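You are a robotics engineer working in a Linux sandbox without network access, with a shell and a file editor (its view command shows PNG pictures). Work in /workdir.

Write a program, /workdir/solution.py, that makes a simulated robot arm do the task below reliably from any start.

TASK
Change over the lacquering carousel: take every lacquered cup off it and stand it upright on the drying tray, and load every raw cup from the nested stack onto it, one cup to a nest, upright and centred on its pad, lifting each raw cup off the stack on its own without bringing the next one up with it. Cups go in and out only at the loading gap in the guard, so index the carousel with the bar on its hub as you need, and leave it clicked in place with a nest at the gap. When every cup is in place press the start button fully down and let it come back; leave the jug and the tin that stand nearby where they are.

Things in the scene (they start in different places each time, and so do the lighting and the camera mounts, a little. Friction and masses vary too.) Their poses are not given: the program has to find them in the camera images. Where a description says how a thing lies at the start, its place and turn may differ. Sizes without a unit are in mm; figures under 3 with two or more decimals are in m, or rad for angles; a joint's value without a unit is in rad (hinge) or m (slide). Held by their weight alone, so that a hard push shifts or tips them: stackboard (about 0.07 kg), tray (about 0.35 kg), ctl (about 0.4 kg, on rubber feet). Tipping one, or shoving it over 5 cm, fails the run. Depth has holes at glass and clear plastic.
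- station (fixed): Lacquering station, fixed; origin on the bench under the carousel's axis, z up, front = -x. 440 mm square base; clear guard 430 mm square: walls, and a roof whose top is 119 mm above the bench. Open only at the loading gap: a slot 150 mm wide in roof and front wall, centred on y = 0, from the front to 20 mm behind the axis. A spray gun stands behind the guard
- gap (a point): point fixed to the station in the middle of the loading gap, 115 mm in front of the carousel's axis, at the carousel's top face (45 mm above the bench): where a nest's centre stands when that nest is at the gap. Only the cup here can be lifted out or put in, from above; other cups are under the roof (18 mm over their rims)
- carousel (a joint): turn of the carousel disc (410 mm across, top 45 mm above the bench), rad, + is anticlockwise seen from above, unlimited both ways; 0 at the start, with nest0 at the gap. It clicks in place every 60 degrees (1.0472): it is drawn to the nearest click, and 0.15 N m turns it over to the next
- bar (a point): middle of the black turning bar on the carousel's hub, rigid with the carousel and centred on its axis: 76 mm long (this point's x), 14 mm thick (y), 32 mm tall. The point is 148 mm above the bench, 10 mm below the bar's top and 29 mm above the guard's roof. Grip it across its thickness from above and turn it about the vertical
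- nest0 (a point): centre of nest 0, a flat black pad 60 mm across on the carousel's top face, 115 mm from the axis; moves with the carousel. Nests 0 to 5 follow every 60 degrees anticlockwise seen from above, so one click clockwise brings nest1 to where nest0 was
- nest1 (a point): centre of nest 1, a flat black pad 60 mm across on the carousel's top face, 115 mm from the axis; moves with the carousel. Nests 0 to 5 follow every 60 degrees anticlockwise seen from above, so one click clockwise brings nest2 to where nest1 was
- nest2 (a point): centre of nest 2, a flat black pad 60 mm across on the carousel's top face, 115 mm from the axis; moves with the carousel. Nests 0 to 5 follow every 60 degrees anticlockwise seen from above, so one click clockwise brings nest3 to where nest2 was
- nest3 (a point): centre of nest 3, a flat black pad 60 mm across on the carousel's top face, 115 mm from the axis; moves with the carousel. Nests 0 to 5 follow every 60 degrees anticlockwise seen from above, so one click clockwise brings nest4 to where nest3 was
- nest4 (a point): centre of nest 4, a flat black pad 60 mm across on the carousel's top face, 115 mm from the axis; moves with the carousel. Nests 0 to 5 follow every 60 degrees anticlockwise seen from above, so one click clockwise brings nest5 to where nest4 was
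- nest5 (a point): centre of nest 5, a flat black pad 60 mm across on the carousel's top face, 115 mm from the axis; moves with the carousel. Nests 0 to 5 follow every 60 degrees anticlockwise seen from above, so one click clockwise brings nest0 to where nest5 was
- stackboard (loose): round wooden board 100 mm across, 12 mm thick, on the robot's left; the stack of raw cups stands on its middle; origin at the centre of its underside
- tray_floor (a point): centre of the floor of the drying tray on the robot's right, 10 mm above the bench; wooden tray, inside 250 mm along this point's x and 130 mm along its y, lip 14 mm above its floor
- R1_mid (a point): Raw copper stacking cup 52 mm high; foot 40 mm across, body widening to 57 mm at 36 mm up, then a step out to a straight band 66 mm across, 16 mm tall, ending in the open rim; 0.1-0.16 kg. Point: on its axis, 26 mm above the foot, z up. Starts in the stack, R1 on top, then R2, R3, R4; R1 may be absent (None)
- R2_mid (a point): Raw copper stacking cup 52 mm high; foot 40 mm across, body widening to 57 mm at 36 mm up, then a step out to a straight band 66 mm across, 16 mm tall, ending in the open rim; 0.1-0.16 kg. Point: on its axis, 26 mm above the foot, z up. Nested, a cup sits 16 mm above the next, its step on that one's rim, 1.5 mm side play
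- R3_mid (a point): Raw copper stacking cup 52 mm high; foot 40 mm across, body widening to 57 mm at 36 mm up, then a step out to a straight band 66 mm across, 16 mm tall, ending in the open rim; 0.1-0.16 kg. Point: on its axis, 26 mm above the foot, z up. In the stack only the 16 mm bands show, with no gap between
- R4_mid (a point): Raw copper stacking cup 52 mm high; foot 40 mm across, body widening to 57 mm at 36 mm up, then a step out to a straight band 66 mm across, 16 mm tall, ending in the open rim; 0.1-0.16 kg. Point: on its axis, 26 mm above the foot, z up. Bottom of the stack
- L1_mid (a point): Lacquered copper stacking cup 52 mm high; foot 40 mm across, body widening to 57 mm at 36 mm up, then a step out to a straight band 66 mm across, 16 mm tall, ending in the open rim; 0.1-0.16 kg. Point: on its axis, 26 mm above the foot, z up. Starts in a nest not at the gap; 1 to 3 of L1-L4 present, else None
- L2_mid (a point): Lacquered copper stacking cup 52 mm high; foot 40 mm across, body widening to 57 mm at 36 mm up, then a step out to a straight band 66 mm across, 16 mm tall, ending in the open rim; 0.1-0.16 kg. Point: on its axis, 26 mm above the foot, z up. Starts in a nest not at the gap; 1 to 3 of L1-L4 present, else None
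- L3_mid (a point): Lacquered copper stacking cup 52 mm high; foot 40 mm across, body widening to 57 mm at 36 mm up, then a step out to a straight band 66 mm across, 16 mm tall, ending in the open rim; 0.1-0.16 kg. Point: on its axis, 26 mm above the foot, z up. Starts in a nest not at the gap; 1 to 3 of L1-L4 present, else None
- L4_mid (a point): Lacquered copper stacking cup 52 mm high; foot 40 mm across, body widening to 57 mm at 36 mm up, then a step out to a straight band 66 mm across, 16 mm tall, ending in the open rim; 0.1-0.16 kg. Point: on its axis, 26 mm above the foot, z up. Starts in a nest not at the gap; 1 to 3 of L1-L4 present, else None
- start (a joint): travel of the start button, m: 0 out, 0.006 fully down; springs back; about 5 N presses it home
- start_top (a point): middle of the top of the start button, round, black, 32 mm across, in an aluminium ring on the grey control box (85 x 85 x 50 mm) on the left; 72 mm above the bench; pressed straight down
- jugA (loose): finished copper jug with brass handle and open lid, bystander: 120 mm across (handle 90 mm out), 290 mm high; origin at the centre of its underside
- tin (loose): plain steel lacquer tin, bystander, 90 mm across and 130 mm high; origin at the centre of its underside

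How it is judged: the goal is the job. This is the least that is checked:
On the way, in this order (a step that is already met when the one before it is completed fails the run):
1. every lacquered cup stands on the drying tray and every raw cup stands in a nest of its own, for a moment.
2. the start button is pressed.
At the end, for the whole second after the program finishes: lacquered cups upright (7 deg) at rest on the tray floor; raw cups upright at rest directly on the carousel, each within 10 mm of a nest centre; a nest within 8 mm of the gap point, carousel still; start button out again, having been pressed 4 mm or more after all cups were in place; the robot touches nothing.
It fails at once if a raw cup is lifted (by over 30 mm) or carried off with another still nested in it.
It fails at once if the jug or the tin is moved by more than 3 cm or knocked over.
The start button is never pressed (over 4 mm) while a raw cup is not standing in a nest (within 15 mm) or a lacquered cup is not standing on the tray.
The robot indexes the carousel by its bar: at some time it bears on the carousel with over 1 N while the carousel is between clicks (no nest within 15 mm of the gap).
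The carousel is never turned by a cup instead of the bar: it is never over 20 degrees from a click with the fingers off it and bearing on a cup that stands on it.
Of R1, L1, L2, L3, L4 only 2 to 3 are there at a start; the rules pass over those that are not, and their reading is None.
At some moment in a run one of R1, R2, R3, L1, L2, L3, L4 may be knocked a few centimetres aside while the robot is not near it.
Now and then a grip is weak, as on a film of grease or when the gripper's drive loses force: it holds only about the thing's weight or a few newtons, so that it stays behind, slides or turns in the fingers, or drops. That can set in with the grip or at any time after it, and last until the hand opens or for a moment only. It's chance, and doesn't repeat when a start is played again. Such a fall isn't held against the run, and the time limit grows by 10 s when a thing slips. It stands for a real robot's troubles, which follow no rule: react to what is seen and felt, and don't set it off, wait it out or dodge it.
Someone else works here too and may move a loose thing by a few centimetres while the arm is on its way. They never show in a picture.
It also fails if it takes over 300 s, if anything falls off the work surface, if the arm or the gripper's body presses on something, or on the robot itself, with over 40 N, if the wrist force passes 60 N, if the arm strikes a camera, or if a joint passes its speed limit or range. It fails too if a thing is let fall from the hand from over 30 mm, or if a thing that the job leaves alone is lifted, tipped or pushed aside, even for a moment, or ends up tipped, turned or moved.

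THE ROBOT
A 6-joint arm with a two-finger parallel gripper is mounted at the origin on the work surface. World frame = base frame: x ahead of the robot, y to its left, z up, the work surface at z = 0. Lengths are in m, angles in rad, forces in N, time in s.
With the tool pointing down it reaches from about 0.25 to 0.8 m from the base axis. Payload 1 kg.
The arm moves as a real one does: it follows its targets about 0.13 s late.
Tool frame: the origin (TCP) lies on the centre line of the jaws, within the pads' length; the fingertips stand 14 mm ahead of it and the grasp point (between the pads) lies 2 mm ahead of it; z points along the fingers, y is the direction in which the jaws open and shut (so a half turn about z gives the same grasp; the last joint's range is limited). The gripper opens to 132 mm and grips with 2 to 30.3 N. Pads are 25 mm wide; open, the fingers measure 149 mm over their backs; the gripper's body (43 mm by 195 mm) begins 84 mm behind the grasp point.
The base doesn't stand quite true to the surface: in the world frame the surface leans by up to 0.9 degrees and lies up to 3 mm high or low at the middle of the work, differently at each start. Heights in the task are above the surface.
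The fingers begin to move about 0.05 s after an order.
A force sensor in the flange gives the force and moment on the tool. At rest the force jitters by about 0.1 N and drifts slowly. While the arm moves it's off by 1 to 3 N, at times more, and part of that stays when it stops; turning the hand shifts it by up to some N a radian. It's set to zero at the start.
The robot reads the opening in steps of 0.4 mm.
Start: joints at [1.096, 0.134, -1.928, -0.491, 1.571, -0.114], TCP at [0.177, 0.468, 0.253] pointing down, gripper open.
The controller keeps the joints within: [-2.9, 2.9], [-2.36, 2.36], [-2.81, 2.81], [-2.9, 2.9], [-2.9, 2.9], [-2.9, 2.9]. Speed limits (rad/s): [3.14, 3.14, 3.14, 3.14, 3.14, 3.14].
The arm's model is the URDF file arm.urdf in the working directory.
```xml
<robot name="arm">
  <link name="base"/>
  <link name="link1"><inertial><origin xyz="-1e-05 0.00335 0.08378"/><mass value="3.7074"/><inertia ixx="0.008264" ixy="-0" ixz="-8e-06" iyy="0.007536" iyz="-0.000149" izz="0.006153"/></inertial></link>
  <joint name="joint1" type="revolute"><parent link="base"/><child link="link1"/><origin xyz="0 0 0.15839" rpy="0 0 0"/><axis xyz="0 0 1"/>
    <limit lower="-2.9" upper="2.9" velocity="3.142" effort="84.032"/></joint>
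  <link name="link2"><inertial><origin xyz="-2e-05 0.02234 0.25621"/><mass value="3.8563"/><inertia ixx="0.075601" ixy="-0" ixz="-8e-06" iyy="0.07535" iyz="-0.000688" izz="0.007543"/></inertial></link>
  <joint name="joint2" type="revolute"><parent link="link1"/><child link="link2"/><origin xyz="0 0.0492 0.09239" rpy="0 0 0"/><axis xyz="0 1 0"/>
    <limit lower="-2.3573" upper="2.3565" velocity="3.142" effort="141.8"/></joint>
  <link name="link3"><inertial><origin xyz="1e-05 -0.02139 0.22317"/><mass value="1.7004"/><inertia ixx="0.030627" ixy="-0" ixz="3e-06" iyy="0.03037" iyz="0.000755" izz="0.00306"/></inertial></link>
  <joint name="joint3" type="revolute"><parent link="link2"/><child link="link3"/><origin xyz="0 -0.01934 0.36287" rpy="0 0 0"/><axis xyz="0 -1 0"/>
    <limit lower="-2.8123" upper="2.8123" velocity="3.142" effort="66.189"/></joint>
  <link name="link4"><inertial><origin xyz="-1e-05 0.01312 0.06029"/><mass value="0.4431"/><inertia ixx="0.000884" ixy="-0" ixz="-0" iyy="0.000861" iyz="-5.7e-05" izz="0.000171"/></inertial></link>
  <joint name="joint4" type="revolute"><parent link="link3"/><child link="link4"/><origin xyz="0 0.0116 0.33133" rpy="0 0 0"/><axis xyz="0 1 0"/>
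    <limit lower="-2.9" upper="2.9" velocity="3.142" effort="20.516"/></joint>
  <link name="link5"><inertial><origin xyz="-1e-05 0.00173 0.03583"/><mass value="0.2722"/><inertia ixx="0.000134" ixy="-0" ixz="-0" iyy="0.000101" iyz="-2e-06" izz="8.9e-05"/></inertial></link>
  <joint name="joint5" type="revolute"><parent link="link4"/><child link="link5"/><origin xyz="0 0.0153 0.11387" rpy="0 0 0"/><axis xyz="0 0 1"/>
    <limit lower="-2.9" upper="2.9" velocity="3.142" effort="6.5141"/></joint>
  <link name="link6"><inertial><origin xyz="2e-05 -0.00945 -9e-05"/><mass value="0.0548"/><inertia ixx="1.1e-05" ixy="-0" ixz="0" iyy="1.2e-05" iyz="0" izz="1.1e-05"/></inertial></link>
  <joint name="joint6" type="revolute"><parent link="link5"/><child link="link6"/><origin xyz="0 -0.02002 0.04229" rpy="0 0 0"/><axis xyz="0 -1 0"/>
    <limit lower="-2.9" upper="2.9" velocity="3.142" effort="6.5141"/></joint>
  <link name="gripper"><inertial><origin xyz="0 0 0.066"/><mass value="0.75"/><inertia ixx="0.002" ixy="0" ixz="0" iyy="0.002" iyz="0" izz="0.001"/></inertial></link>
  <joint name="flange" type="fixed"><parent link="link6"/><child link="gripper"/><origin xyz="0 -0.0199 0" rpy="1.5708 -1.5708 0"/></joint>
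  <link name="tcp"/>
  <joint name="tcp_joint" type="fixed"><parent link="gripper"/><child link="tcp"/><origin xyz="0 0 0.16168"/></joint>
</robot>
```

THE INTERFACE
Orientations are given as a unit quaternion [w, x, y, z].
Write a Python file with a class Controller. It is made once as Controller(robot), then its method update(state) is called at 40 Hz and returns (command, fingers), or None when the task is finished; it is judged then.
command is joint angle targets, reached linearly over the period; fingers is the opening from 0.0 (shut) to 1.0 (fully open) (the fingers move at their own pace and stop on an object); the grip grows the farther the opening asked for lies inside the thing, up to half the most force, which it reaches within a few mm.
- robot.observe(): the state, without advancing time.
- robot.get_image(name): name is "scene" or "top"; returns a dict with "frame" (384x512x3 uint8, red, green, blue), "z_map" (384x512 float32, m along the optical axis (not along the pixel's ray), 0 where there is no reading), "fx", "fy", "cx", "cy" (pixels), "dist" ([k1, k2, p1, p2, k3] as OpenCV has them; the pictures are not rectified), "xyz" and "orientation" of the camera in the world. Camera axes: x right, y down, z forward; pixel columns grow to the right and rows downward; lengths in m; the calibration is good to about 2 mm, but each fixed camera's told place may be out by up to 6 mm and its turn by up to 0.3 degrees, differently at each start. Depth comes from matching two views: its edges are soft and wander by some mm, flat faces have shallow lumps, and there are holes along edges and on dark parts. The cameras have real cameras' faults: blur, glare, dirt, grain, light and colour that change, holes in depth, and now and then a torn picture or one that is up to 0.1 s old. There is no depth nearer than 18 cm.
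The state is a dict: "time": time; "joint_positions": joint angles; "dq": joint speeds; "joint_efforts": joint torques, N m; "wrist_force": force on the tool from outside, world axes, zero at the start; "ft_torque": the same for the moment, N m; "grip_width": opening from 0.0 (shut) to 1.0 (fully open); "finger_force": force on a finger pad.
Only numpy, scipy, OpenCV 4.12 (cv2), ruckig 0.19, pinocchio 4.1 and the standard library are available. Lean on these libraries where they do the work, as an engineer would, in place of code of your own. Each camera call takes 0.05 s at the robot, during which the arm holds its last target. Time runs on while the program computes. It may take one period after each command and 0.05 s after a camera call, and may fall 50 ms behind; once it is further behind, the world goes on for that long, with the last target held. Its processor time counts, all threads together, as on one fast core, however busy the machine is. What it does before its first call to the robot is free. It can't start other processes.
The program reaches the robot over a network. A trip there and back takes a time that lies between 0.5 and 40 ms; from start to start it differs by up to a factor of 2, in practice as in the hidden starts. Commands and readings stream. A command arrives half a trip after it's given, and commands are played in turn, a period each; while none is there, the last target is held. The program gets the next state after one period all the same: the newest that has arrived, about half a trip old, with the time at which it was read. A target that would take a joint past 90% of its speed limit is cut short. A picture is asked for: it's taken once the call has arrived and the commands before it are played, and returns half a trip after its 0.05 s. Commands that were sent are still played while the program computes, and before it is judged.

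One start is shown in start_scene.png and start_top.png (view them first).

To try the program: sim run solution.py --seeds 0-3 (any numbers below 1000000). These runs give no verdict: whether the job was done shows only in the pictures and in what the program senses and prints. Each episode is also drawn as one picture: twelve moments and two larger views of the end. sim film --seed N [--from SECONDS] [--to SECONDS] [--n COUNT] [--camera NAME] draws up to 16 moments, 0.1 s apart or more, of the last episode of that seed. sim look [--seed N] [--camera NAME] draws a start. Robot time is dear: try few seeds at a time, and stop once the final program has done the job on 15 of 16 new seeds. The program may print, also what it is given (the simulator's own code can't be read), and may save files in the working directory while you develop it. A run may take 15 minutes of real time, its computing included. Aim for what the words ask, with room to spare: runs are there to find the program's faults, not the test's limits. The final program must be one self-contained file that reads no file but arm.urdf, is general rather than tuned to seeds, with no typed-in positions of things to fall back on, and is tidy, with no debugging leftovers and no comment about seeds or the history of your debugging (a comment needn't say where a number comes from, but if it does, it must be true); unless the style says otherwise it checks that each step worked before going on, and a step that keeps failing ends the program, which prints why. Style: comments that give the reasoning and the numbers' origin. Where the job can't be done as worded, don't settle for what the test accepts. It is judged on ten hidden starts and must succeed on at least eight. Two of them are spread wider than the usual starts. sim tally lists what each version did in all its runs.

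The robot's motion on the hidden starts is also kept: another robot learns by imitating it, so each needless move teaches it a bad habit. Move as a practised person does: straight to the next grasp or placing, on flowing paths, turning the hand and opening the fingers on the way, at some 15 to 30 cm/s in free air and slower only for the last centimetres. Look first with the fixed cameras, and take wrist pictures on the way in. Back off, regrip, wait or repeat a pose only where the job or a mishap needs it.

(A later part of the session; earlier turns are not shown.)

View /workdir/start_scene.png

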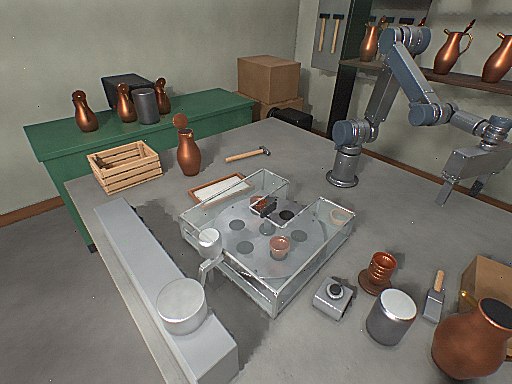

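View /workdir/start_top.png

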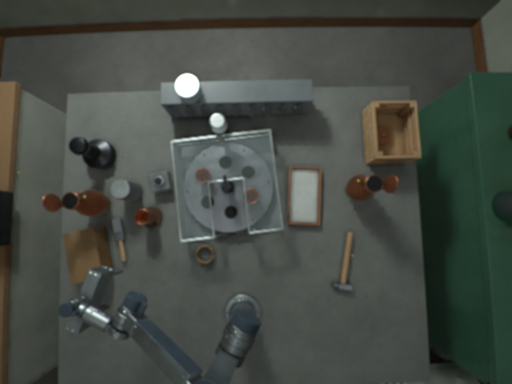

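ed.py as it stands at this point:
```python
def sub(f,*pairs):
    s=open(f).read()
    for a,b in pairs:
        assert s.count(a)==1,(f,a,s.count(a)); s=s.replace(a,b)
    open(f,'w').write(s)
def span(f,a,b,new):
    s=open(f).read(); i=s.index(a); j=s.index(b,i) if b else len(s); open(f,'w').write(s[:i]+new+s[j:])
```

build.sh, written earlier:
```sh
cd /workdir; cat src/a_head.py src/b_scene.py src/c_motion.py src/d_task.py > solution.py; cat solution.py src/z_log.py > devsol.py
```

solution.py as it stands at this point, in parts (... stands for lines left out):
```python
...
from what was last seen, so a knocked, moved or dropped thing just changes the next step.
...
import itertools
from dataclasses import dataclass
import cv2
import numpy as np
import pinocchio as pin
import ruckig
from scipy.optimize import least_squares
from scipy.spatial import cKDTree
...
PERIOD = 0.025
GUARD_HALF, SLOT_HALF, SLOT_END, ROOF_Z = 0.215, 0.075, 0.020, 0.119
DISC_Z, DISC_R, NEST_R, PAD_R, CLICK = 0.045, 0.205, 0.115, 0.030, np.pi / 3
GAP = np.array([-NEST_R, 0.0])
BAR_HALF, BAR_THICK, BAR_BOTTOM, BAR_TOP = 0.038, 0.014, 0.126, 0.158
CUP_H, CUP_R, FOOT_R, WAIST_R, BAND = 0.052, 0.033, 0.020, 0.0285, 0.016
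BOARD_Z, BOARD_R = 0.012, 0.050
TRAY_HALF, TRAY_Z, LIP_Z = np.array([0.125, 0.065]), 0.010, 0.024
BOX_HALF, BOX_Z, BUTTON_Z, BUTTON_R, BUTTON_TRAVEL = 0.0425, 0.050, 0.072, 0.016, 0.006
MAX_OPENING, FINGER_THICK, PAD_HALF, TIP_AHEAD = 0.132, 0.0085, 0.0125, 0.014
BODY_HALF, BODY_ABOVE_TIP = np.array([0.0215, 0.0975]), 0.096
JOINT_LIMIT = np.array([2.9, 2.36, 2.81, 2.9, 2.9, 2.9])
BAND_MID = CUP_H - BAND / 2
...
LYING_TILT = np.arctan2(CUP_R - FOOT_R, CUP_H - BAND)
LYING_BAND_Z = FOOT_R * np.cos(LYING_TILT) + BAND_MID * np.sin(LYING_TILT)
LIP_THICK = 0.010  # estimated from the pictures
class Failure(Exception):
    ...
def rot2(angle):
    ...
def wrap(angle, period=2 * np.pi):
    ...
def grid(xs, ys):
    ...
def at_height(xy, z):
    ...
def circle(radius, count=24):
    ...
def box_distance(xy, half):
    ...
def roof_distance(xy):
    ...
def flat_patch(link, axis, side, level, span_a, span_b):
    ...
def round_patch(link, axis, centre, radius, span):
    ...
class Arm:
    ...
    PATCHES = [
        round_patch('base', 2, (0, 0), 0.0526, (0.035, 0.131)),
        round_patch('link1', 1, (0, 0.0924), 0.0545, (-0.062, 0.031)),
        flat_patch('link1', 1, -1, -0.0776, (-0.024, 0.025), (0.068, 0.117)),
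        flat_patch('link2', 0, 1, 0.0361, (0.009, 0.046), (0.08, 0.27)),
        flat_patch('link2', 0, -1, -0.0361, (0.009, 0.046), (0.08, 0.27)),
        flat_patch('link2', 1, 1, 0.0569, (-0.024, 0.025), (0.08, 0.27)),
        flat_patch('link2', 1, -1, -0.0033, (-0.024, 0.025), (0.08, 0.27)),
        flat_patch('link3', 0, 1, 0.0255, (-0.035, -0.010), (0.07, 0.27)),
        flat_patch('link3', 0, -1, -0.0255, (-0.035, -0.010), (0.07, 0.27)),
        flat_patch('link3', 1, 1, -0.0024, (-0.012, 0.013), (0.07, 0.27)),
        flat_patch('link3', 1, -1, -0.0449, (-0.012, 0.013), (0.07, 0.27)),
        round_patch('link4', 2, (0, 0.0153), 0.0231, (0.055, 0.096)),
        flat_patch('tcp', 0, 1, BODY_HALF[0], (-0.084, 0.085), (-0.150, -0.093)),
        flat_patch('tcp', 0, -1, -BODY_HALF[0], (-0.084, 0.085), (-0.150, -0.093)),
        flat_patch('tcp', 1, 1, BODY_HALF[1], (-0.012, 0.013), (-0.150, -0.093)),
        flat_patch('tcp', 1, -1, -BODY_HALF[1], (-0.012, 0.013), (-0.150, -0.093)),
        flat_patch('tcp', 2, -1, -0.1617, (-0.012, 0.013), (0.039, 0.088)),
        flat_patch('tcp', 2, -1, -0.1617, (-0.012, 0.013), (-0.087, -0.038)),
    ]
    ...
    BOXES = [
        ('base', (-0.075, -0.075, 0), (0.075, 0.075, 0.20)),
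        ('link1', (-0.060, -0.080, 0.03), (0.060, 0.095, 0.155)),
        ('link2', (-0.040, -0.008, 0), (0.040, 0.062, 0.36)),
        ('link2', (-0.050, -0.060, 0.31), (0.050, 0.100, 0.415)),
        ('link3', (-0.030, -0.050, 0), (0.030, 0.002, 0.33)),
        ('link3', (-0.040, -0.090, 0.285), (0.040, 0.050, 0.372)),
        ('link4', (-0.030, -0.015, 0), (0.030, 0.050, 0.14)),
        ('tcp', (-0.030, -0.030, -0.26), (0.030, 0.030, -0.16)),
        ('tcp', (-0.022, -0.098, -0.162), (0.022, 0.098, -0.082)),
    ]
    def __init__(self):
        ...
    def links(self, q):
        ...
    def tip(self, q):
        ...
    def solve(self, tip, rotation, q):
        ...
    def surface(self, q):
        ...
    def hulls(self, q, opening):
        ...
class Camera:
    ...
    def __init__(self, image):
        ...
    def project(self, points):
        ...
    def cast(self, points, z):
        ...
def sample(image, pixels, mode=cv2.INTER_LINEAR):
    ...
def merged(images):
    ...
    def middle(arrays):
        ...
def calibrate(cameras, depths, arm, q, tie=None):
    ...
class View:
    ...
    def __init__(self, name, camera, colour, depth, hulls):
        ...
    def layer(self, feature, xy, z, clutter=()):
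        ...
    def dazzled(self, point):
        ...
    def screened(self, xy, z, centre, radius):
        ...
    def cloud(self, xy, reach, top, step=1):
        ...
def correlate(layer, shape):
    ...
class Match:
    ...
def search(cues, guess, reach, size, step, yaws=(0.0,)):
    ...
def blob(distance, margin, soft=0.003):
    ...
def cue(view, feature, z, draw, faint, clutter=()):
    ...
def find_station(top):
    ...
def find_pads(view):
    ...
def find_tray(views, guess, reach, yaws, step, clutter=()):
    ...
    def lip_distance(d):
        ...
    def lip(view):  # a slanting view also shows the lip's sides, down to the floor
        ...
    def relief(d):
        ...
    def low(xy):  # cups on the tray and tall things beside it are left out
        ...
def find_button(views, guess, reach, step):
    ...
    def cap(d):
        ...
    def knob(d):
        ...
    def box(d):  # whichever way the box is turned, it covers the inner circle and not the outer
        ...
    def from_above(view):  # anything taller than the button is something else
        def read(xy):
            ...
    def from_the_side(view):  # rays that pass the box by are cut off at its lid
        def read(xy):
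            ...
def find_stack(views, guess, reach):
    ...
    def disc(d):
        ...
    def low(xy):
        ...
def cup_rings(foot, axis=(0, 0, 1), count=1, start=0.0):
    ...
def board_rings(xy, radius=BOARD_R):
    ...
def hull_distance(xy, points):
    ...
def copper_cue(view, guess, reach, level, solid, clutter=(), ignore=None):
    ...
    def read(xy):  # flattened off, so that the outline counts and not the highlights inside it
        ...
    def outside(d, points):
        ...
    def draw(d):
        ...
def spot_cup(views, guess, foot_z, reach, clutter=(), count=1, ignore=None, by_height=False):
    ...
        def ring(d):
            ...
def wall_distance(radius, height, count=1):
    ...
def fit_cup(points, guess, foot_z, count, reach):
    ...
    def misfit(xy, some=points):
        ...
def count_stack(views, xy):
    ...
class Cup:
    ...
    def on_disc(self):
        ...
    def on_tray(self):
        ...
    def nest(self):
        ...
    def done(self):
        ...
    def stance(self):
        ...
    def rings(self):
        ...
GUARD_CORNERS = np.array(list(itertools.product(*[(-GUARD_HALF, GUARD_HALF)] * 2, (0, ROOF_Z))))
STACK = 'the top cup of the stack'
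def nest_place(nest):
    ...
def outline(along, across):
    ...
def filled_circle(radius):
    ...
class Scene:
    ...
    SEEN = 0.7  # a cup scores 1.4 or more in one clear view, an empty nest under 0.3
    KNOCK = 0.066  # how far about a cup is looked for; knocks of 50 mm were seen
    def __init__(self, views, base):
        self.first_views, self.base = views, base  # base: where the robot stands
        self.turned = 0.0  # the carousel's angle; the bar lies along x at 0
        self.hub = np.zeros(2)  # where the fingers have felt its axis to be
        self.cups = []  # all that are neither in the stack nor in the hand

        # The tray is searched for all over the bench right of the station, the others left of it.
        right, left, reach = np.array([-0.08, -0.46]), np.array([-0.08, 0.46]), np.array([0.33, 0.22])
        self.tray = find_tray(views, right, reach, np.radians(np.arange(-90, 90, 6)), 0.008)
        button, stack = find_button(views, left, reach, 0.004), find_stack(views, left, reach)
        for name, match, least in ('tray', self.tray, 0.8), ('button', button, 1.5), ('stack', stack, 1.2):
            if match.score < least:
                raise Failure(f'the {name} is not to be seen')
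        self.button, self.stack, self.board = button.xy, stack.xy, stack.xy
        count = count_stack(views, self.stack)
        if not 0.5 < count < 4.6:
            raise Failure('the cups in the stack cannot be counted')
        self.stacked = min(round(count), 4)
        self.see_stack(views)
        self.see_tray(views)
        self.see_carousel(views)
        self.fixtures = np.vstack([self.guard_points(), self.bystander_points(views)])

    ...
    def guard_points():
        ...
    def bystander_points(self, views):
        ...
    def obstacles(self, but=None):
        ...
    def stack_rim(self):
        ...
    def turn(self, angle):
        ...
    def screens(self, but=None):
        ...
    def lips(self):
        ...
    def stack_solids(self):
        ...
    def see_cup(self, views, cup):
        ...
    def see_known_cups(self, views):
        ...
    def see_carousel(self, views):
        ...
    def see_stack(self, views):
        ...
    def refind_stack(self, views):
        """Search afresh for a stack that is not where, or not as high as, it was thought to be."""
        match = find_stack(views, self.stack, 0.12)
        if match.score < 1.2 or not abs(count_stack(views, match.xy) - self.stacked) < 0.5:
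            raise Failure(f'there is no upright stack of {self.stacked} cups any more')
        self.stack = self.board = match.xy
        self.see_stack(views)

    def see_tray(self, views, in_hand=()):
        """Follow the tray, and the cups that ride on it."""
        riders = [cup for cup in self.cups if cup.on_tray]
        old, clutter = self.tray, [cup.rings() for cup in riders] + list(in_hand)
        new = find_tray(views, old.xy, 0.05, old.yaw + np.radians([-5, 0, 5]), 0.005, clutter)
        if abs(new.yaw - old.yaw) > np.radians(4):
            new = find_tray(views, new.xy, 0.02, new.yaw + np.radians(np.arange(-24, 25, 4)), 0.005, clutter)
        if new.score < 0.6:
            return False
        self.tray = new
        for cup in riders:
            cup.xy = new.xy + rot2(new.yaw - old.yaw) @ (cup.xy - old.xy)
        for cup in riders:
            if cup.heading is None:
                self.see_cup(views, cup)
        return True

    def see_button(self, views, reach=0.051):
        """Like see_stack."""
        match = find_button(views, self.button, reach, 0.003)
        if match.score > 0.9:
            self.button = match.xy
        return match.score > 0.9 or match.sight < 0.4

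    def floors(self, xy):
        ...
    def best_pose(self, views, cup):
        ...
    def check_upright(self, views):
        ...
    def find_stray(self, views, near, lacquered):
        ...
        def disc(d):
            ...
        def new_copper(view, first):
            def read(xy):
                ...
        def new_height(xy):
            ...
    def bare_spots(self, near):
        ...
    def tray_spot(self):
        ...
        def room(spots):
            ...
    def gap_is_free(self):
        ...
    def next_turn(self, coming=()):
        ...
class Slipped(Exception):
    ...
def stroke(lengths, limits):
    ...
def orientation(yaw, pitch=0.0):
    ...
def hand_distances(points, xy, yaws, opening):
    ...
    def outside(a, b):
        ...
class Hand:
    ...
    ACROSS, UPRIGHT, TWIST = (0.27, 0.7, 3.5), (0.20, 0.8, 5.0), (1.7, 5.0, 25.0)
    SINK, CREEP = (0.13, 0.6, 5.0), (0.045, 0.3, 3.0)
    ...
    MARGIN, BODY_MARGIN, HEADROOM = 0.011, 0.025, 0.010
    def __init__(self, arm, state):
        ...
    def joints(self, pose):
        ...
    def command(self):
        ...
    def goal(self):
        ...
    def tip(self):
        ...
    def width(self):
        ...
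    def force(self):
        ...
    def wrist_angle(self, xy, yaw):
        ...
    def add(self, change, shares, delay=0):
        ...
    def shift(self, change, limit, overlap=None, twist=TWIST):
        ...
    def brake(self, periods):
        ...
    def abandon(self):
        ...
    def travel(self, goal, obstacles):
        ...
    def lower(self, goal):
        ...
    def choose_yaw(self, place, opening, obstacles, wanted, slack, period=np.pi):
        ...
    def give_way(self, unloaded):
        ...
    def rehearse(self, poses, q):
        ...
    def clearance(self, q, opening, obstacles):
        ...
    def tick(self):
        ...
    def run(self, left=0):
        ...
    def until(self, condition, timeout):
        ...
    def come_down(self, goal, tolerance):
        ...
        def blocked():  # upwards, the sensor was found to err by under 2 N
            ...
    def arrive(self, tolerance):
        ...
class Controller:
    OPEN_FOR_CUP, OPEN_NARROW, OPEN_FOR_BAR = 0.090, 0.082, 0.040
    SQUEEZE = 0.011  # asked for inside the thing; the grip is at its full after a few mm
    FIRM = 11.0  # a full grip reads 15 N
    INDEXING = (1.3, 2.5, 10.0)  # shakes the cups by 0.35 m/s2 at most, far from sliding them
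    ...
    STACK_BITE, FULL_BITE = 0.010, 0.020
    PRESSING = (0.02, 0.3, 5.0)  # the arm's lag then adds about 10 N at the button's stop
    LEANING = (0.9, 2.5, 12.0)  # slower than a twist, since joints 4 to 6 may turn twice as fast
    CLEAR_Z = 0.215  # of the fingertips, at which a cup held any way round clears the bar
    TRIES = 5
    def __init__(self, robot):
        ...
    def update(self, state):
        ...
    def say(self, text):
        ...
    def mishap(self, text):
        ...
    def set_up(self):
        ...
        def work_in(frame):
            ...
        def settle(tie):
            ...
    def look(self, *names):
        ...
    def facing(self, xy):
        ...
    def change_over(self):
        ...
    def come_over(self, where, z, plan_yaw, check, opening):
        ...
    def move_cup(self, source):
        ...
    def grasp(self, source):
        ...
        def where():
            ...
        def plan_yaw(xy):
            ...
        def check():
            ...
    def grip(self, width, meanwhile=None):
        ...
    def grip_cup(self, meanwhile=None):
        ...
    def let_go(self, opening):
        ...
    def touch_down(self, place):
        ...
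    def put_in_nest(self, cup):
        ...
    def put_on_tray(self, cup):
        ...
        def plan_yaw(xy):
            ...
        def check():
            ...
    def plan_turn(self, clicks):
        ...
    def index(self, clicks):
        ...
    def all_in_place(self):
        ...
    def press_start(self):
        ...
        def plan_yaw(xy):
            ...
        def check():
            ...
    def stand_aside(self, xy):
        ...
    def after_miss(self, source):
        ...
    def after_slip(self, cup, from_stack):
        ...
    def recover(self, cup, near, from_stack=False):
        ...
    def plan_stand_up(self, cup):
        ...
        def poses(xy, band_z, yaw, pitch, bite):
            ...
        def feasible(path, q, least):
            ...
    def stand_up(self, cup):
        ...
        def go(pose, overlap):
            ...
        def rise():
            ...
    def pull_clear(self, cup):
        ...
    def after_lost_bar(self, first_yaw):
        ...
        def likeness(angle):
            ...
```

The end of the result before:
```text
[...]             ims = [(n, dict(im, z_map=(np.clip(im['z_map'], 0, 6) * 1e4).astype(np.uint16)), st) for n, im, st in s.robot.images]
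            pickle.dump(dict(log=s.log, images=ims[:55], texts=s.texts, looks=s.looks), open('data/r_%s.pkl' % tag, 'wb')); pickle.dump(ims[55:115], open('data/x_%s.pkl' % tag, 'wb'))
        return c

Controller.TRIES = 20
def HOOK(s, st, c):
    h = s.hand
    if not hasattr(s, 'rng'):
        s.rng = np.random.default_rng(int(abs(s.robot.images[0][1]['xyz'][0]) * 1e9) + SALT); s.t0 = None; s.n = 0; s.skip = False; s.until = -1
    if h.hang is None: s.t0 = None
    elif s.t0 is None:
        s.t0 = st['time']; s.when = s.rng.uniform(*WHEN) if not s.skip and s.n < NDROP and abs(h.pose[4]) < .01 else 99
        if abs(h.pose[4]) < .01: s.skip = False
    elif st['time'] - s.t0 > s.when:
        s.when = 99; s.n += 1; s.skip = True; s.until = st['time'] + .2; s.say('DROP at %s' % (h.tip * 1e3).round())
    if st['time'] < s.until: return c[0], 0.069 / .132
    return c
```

```bash
cd /workdir && python3 - <<'E'
from ed import *
sub('src/b_scene.py',
("def see_tray(self, views, in_hand=()):","def see_tray(self, views):"),
("[cup.rings() for cup in riders] + list(in_hand)","[cup.rings() for cup in riders]"),
("        if new.score < 0.6:\n            return False\n        self.tray = new","        # It scores 1.3 or more in plain sight. One camera alone places it badly when it scores less.\n        if new.score < (1.2 if len(views) == 1 else 0.6):\n            return False\n        self.tray = new"),
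("('button', button, 1.5)","('button', button, 2.2)"),
("        if match.score > 0.9:\n            self.button = match.xy\n        return match.score > 0.9 or match.sight < 0.4","        if match.score > 1.3:\n            self.button = match.xy\n        return match.score > 1.3 or match.sight < 0.4"))
E
sh build.sh; for n in $(grep -oE '\b[A-Z][A-Z_]{2,}\b' solution.py | sort | uniq -c | awk '$1==1{print $2}'); do echo once $n; done; sim run devsol.py --seeds 20-22
```

```text
once DISC_R
once LOCAL
once TM_CCORR
once URDF
seed 20: ran (45.79 s, 0.86 s of it while the program computed)
  peaks (forces smoothed over 0.04 s; joint_speed as a share of its limit): {'wrist_N': 26.52, 'joint_speed': 0.51}; upsets: ['tray was moved 26 mm at 13.3 s']
  printed:
       0.4 s  3 raw cups, 2 lacquered
       6.1 s  raw cup set in a nest
       9.8 s  carousel turned by 1 clicks
      14.2 s  the thing under the hand has moved
      16.3 s  lacquered cup set on the tray
      23.4 s  raw cup set in a nest
      27.1 s  carousel turned by 1 clicks
      32.8 s  lacquered cup set on the tray
      40.0 s  raw cup set in a nest
      44.2 s  start button pressed
      44.2 s  finished
    tag 19e22474
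    cups [(False, [55.0, -100.5], 0.045, 0, [-2.5, -0.9]), (True, [-110.4, -343.2], 0.01, 0, False), (False, [-59.6, -99.1], 0.045, 0, [-2.1, 0.5]), (True, [-184.7, -340.3], 0.01, 0, False), (False, [-115.8, 0.6], 0.045, 0, [-0.8, 0.6])]
seed 21: ran (47.58 s, 1.01 s of it while the program computed)
  peaks (forces smoothed over 0.04 s; joint_speed as a share of its limit): {'wrist_N': 19.88, 'joint_speed': 0.4}; upsets: ['R1 knocked at 44.6 s']
  printed:
    Traceback (most recent call last):
      File "/workdir/devsol.py", line 1811, in update
        try: c = super().update(st)
                 ~~~~~~~~~~~~~~^^^^
      File "/workdir/devsol.py", line 1251, in update
        next(self.job)
        ~~~~^^^^^^^^^^
      File "/workdir/devsol.py", line 1340, in change_over
        yield from self.index(scene.next_turn())
      File "/workdir/devsol.py", line 1530, in index
        yaw, angle = self.plan_turn(clicks)
                     ~~~~~~~~~~~~~~^^^^^^^^
      File "/workdir/devsol.py", line 1525, in plan_turn
        return min(ways, key=lambda way: abs(way[0] - now) + 0.1 * abs(hand.wrist_angle(scene.hub, sum(way))))
    ValueError: min() iterable argument is empty
       0.3 s  4 raw cups, 1 lacquered
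       6.0 s  raw cup set in a nest
       9.6 s  carousel turned by -1 clicks
      15.8 s  raw cup set in a nest
      19.5 s  carousel turned by -1 clicks
      25.5 s  lacquered cup set on the tray
      33.0 s  raw cup set in a nest
      36.7 s  carousel turned by -1 clicks
      42.9 s  raw cup set in a nest
      45.8 s  a cup is not in place
    Traceback (most recent call last):
      File "/workdir/devsol.py", line 1811, in update
        try: c = super().update(st)
                 ~~~~~~~~~~~~~~^^^^
      File "/workdir/devsol.py", line 1251, in update
        next(self.job)
        ~~~~^^^^^^^^^^
      File "/workdir/devsol.py", line 1340, in change_over
        yield from self.index(scene.next_turn())
      File "/workdir/devsol.py", line 1530, in index
        yaw, angle = self.plan_turn(clicks)
                     ~~~~~~~~~~~~~~^^^^^^^^
      File "/workdir/devsol.py", line 1525, in plan_turn
        return min(ways, key=lambda way: abs(way[0] - now) + 0.1 * abs(hand.wrist_angle(scene.hub, sum(way))))
    ValueError: min() iterable argument is empty
    
    tag 1b8801d4
    cups [(False, [149.5, -16.1], 0.045, 0, [34.5, -16.1]), (False, [55.7, 98.6], 0.045, 0, [-1.8, -1.0]), (True, [71.5, -398.8], 0.01, 0, False), (False, [-58.7, 98.2], 0.045, 0, [-1.2, -1.4]), (False, [-115.6, -0.8], 0.045, 0, [-0.6, -0.8])]
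seed 22: ran (59.08 s, 1.43 s of it while the program computed)
  peaks (forces smoothed over 0.04 s; joint_speed as a share of its limit): {'wrist_N': 27.02, 'joint_speed': 0.47}
  printed:
       0.3 s  3 raw cups, 3 lacquered
       7.0 s  raw cup set in a nest
      10.7 s  carousel turned by -1 clicks
      16.5 s  lacquered cup set on the tray
      23.8 s  raw cup set in a nest
      28.4 s  carousel turned by 2 clicks
      34.1 s  lacquered cup set on the tray
      41.4 s  raw cup set in a nest
      45.2 s  carousel turned by 1 clicks
      51.3 s  lacquered cup set on the tray
      57.4 s  start button pressed
      57.4 s  finished
    tag 1959b39c
    cups [(False, [55.2, -102.1], 0.045, 0, [-2.3, -2.5]), (True, [-79.5, -380.6], 0.01, 0, False), (False, [114.5, -2.4], 0.045, 0, [-0.5, -2.4]), (True, [-157.9, -370.5], 0.01, 0, False), (False, [-60.1, -100.8], 0.045, 0, [-2.6, -1.2]), (True, [1.2, -391.0], 0.01, 0, False)]
seed 20 drawn, picture: /workdir/pics/film_43_20.png
seed 21 drawn, picture: /workdir/pics/film_43_21.png
seed 22 drawn, picture: /workdir/pics/film_43_22.png
3 run
```

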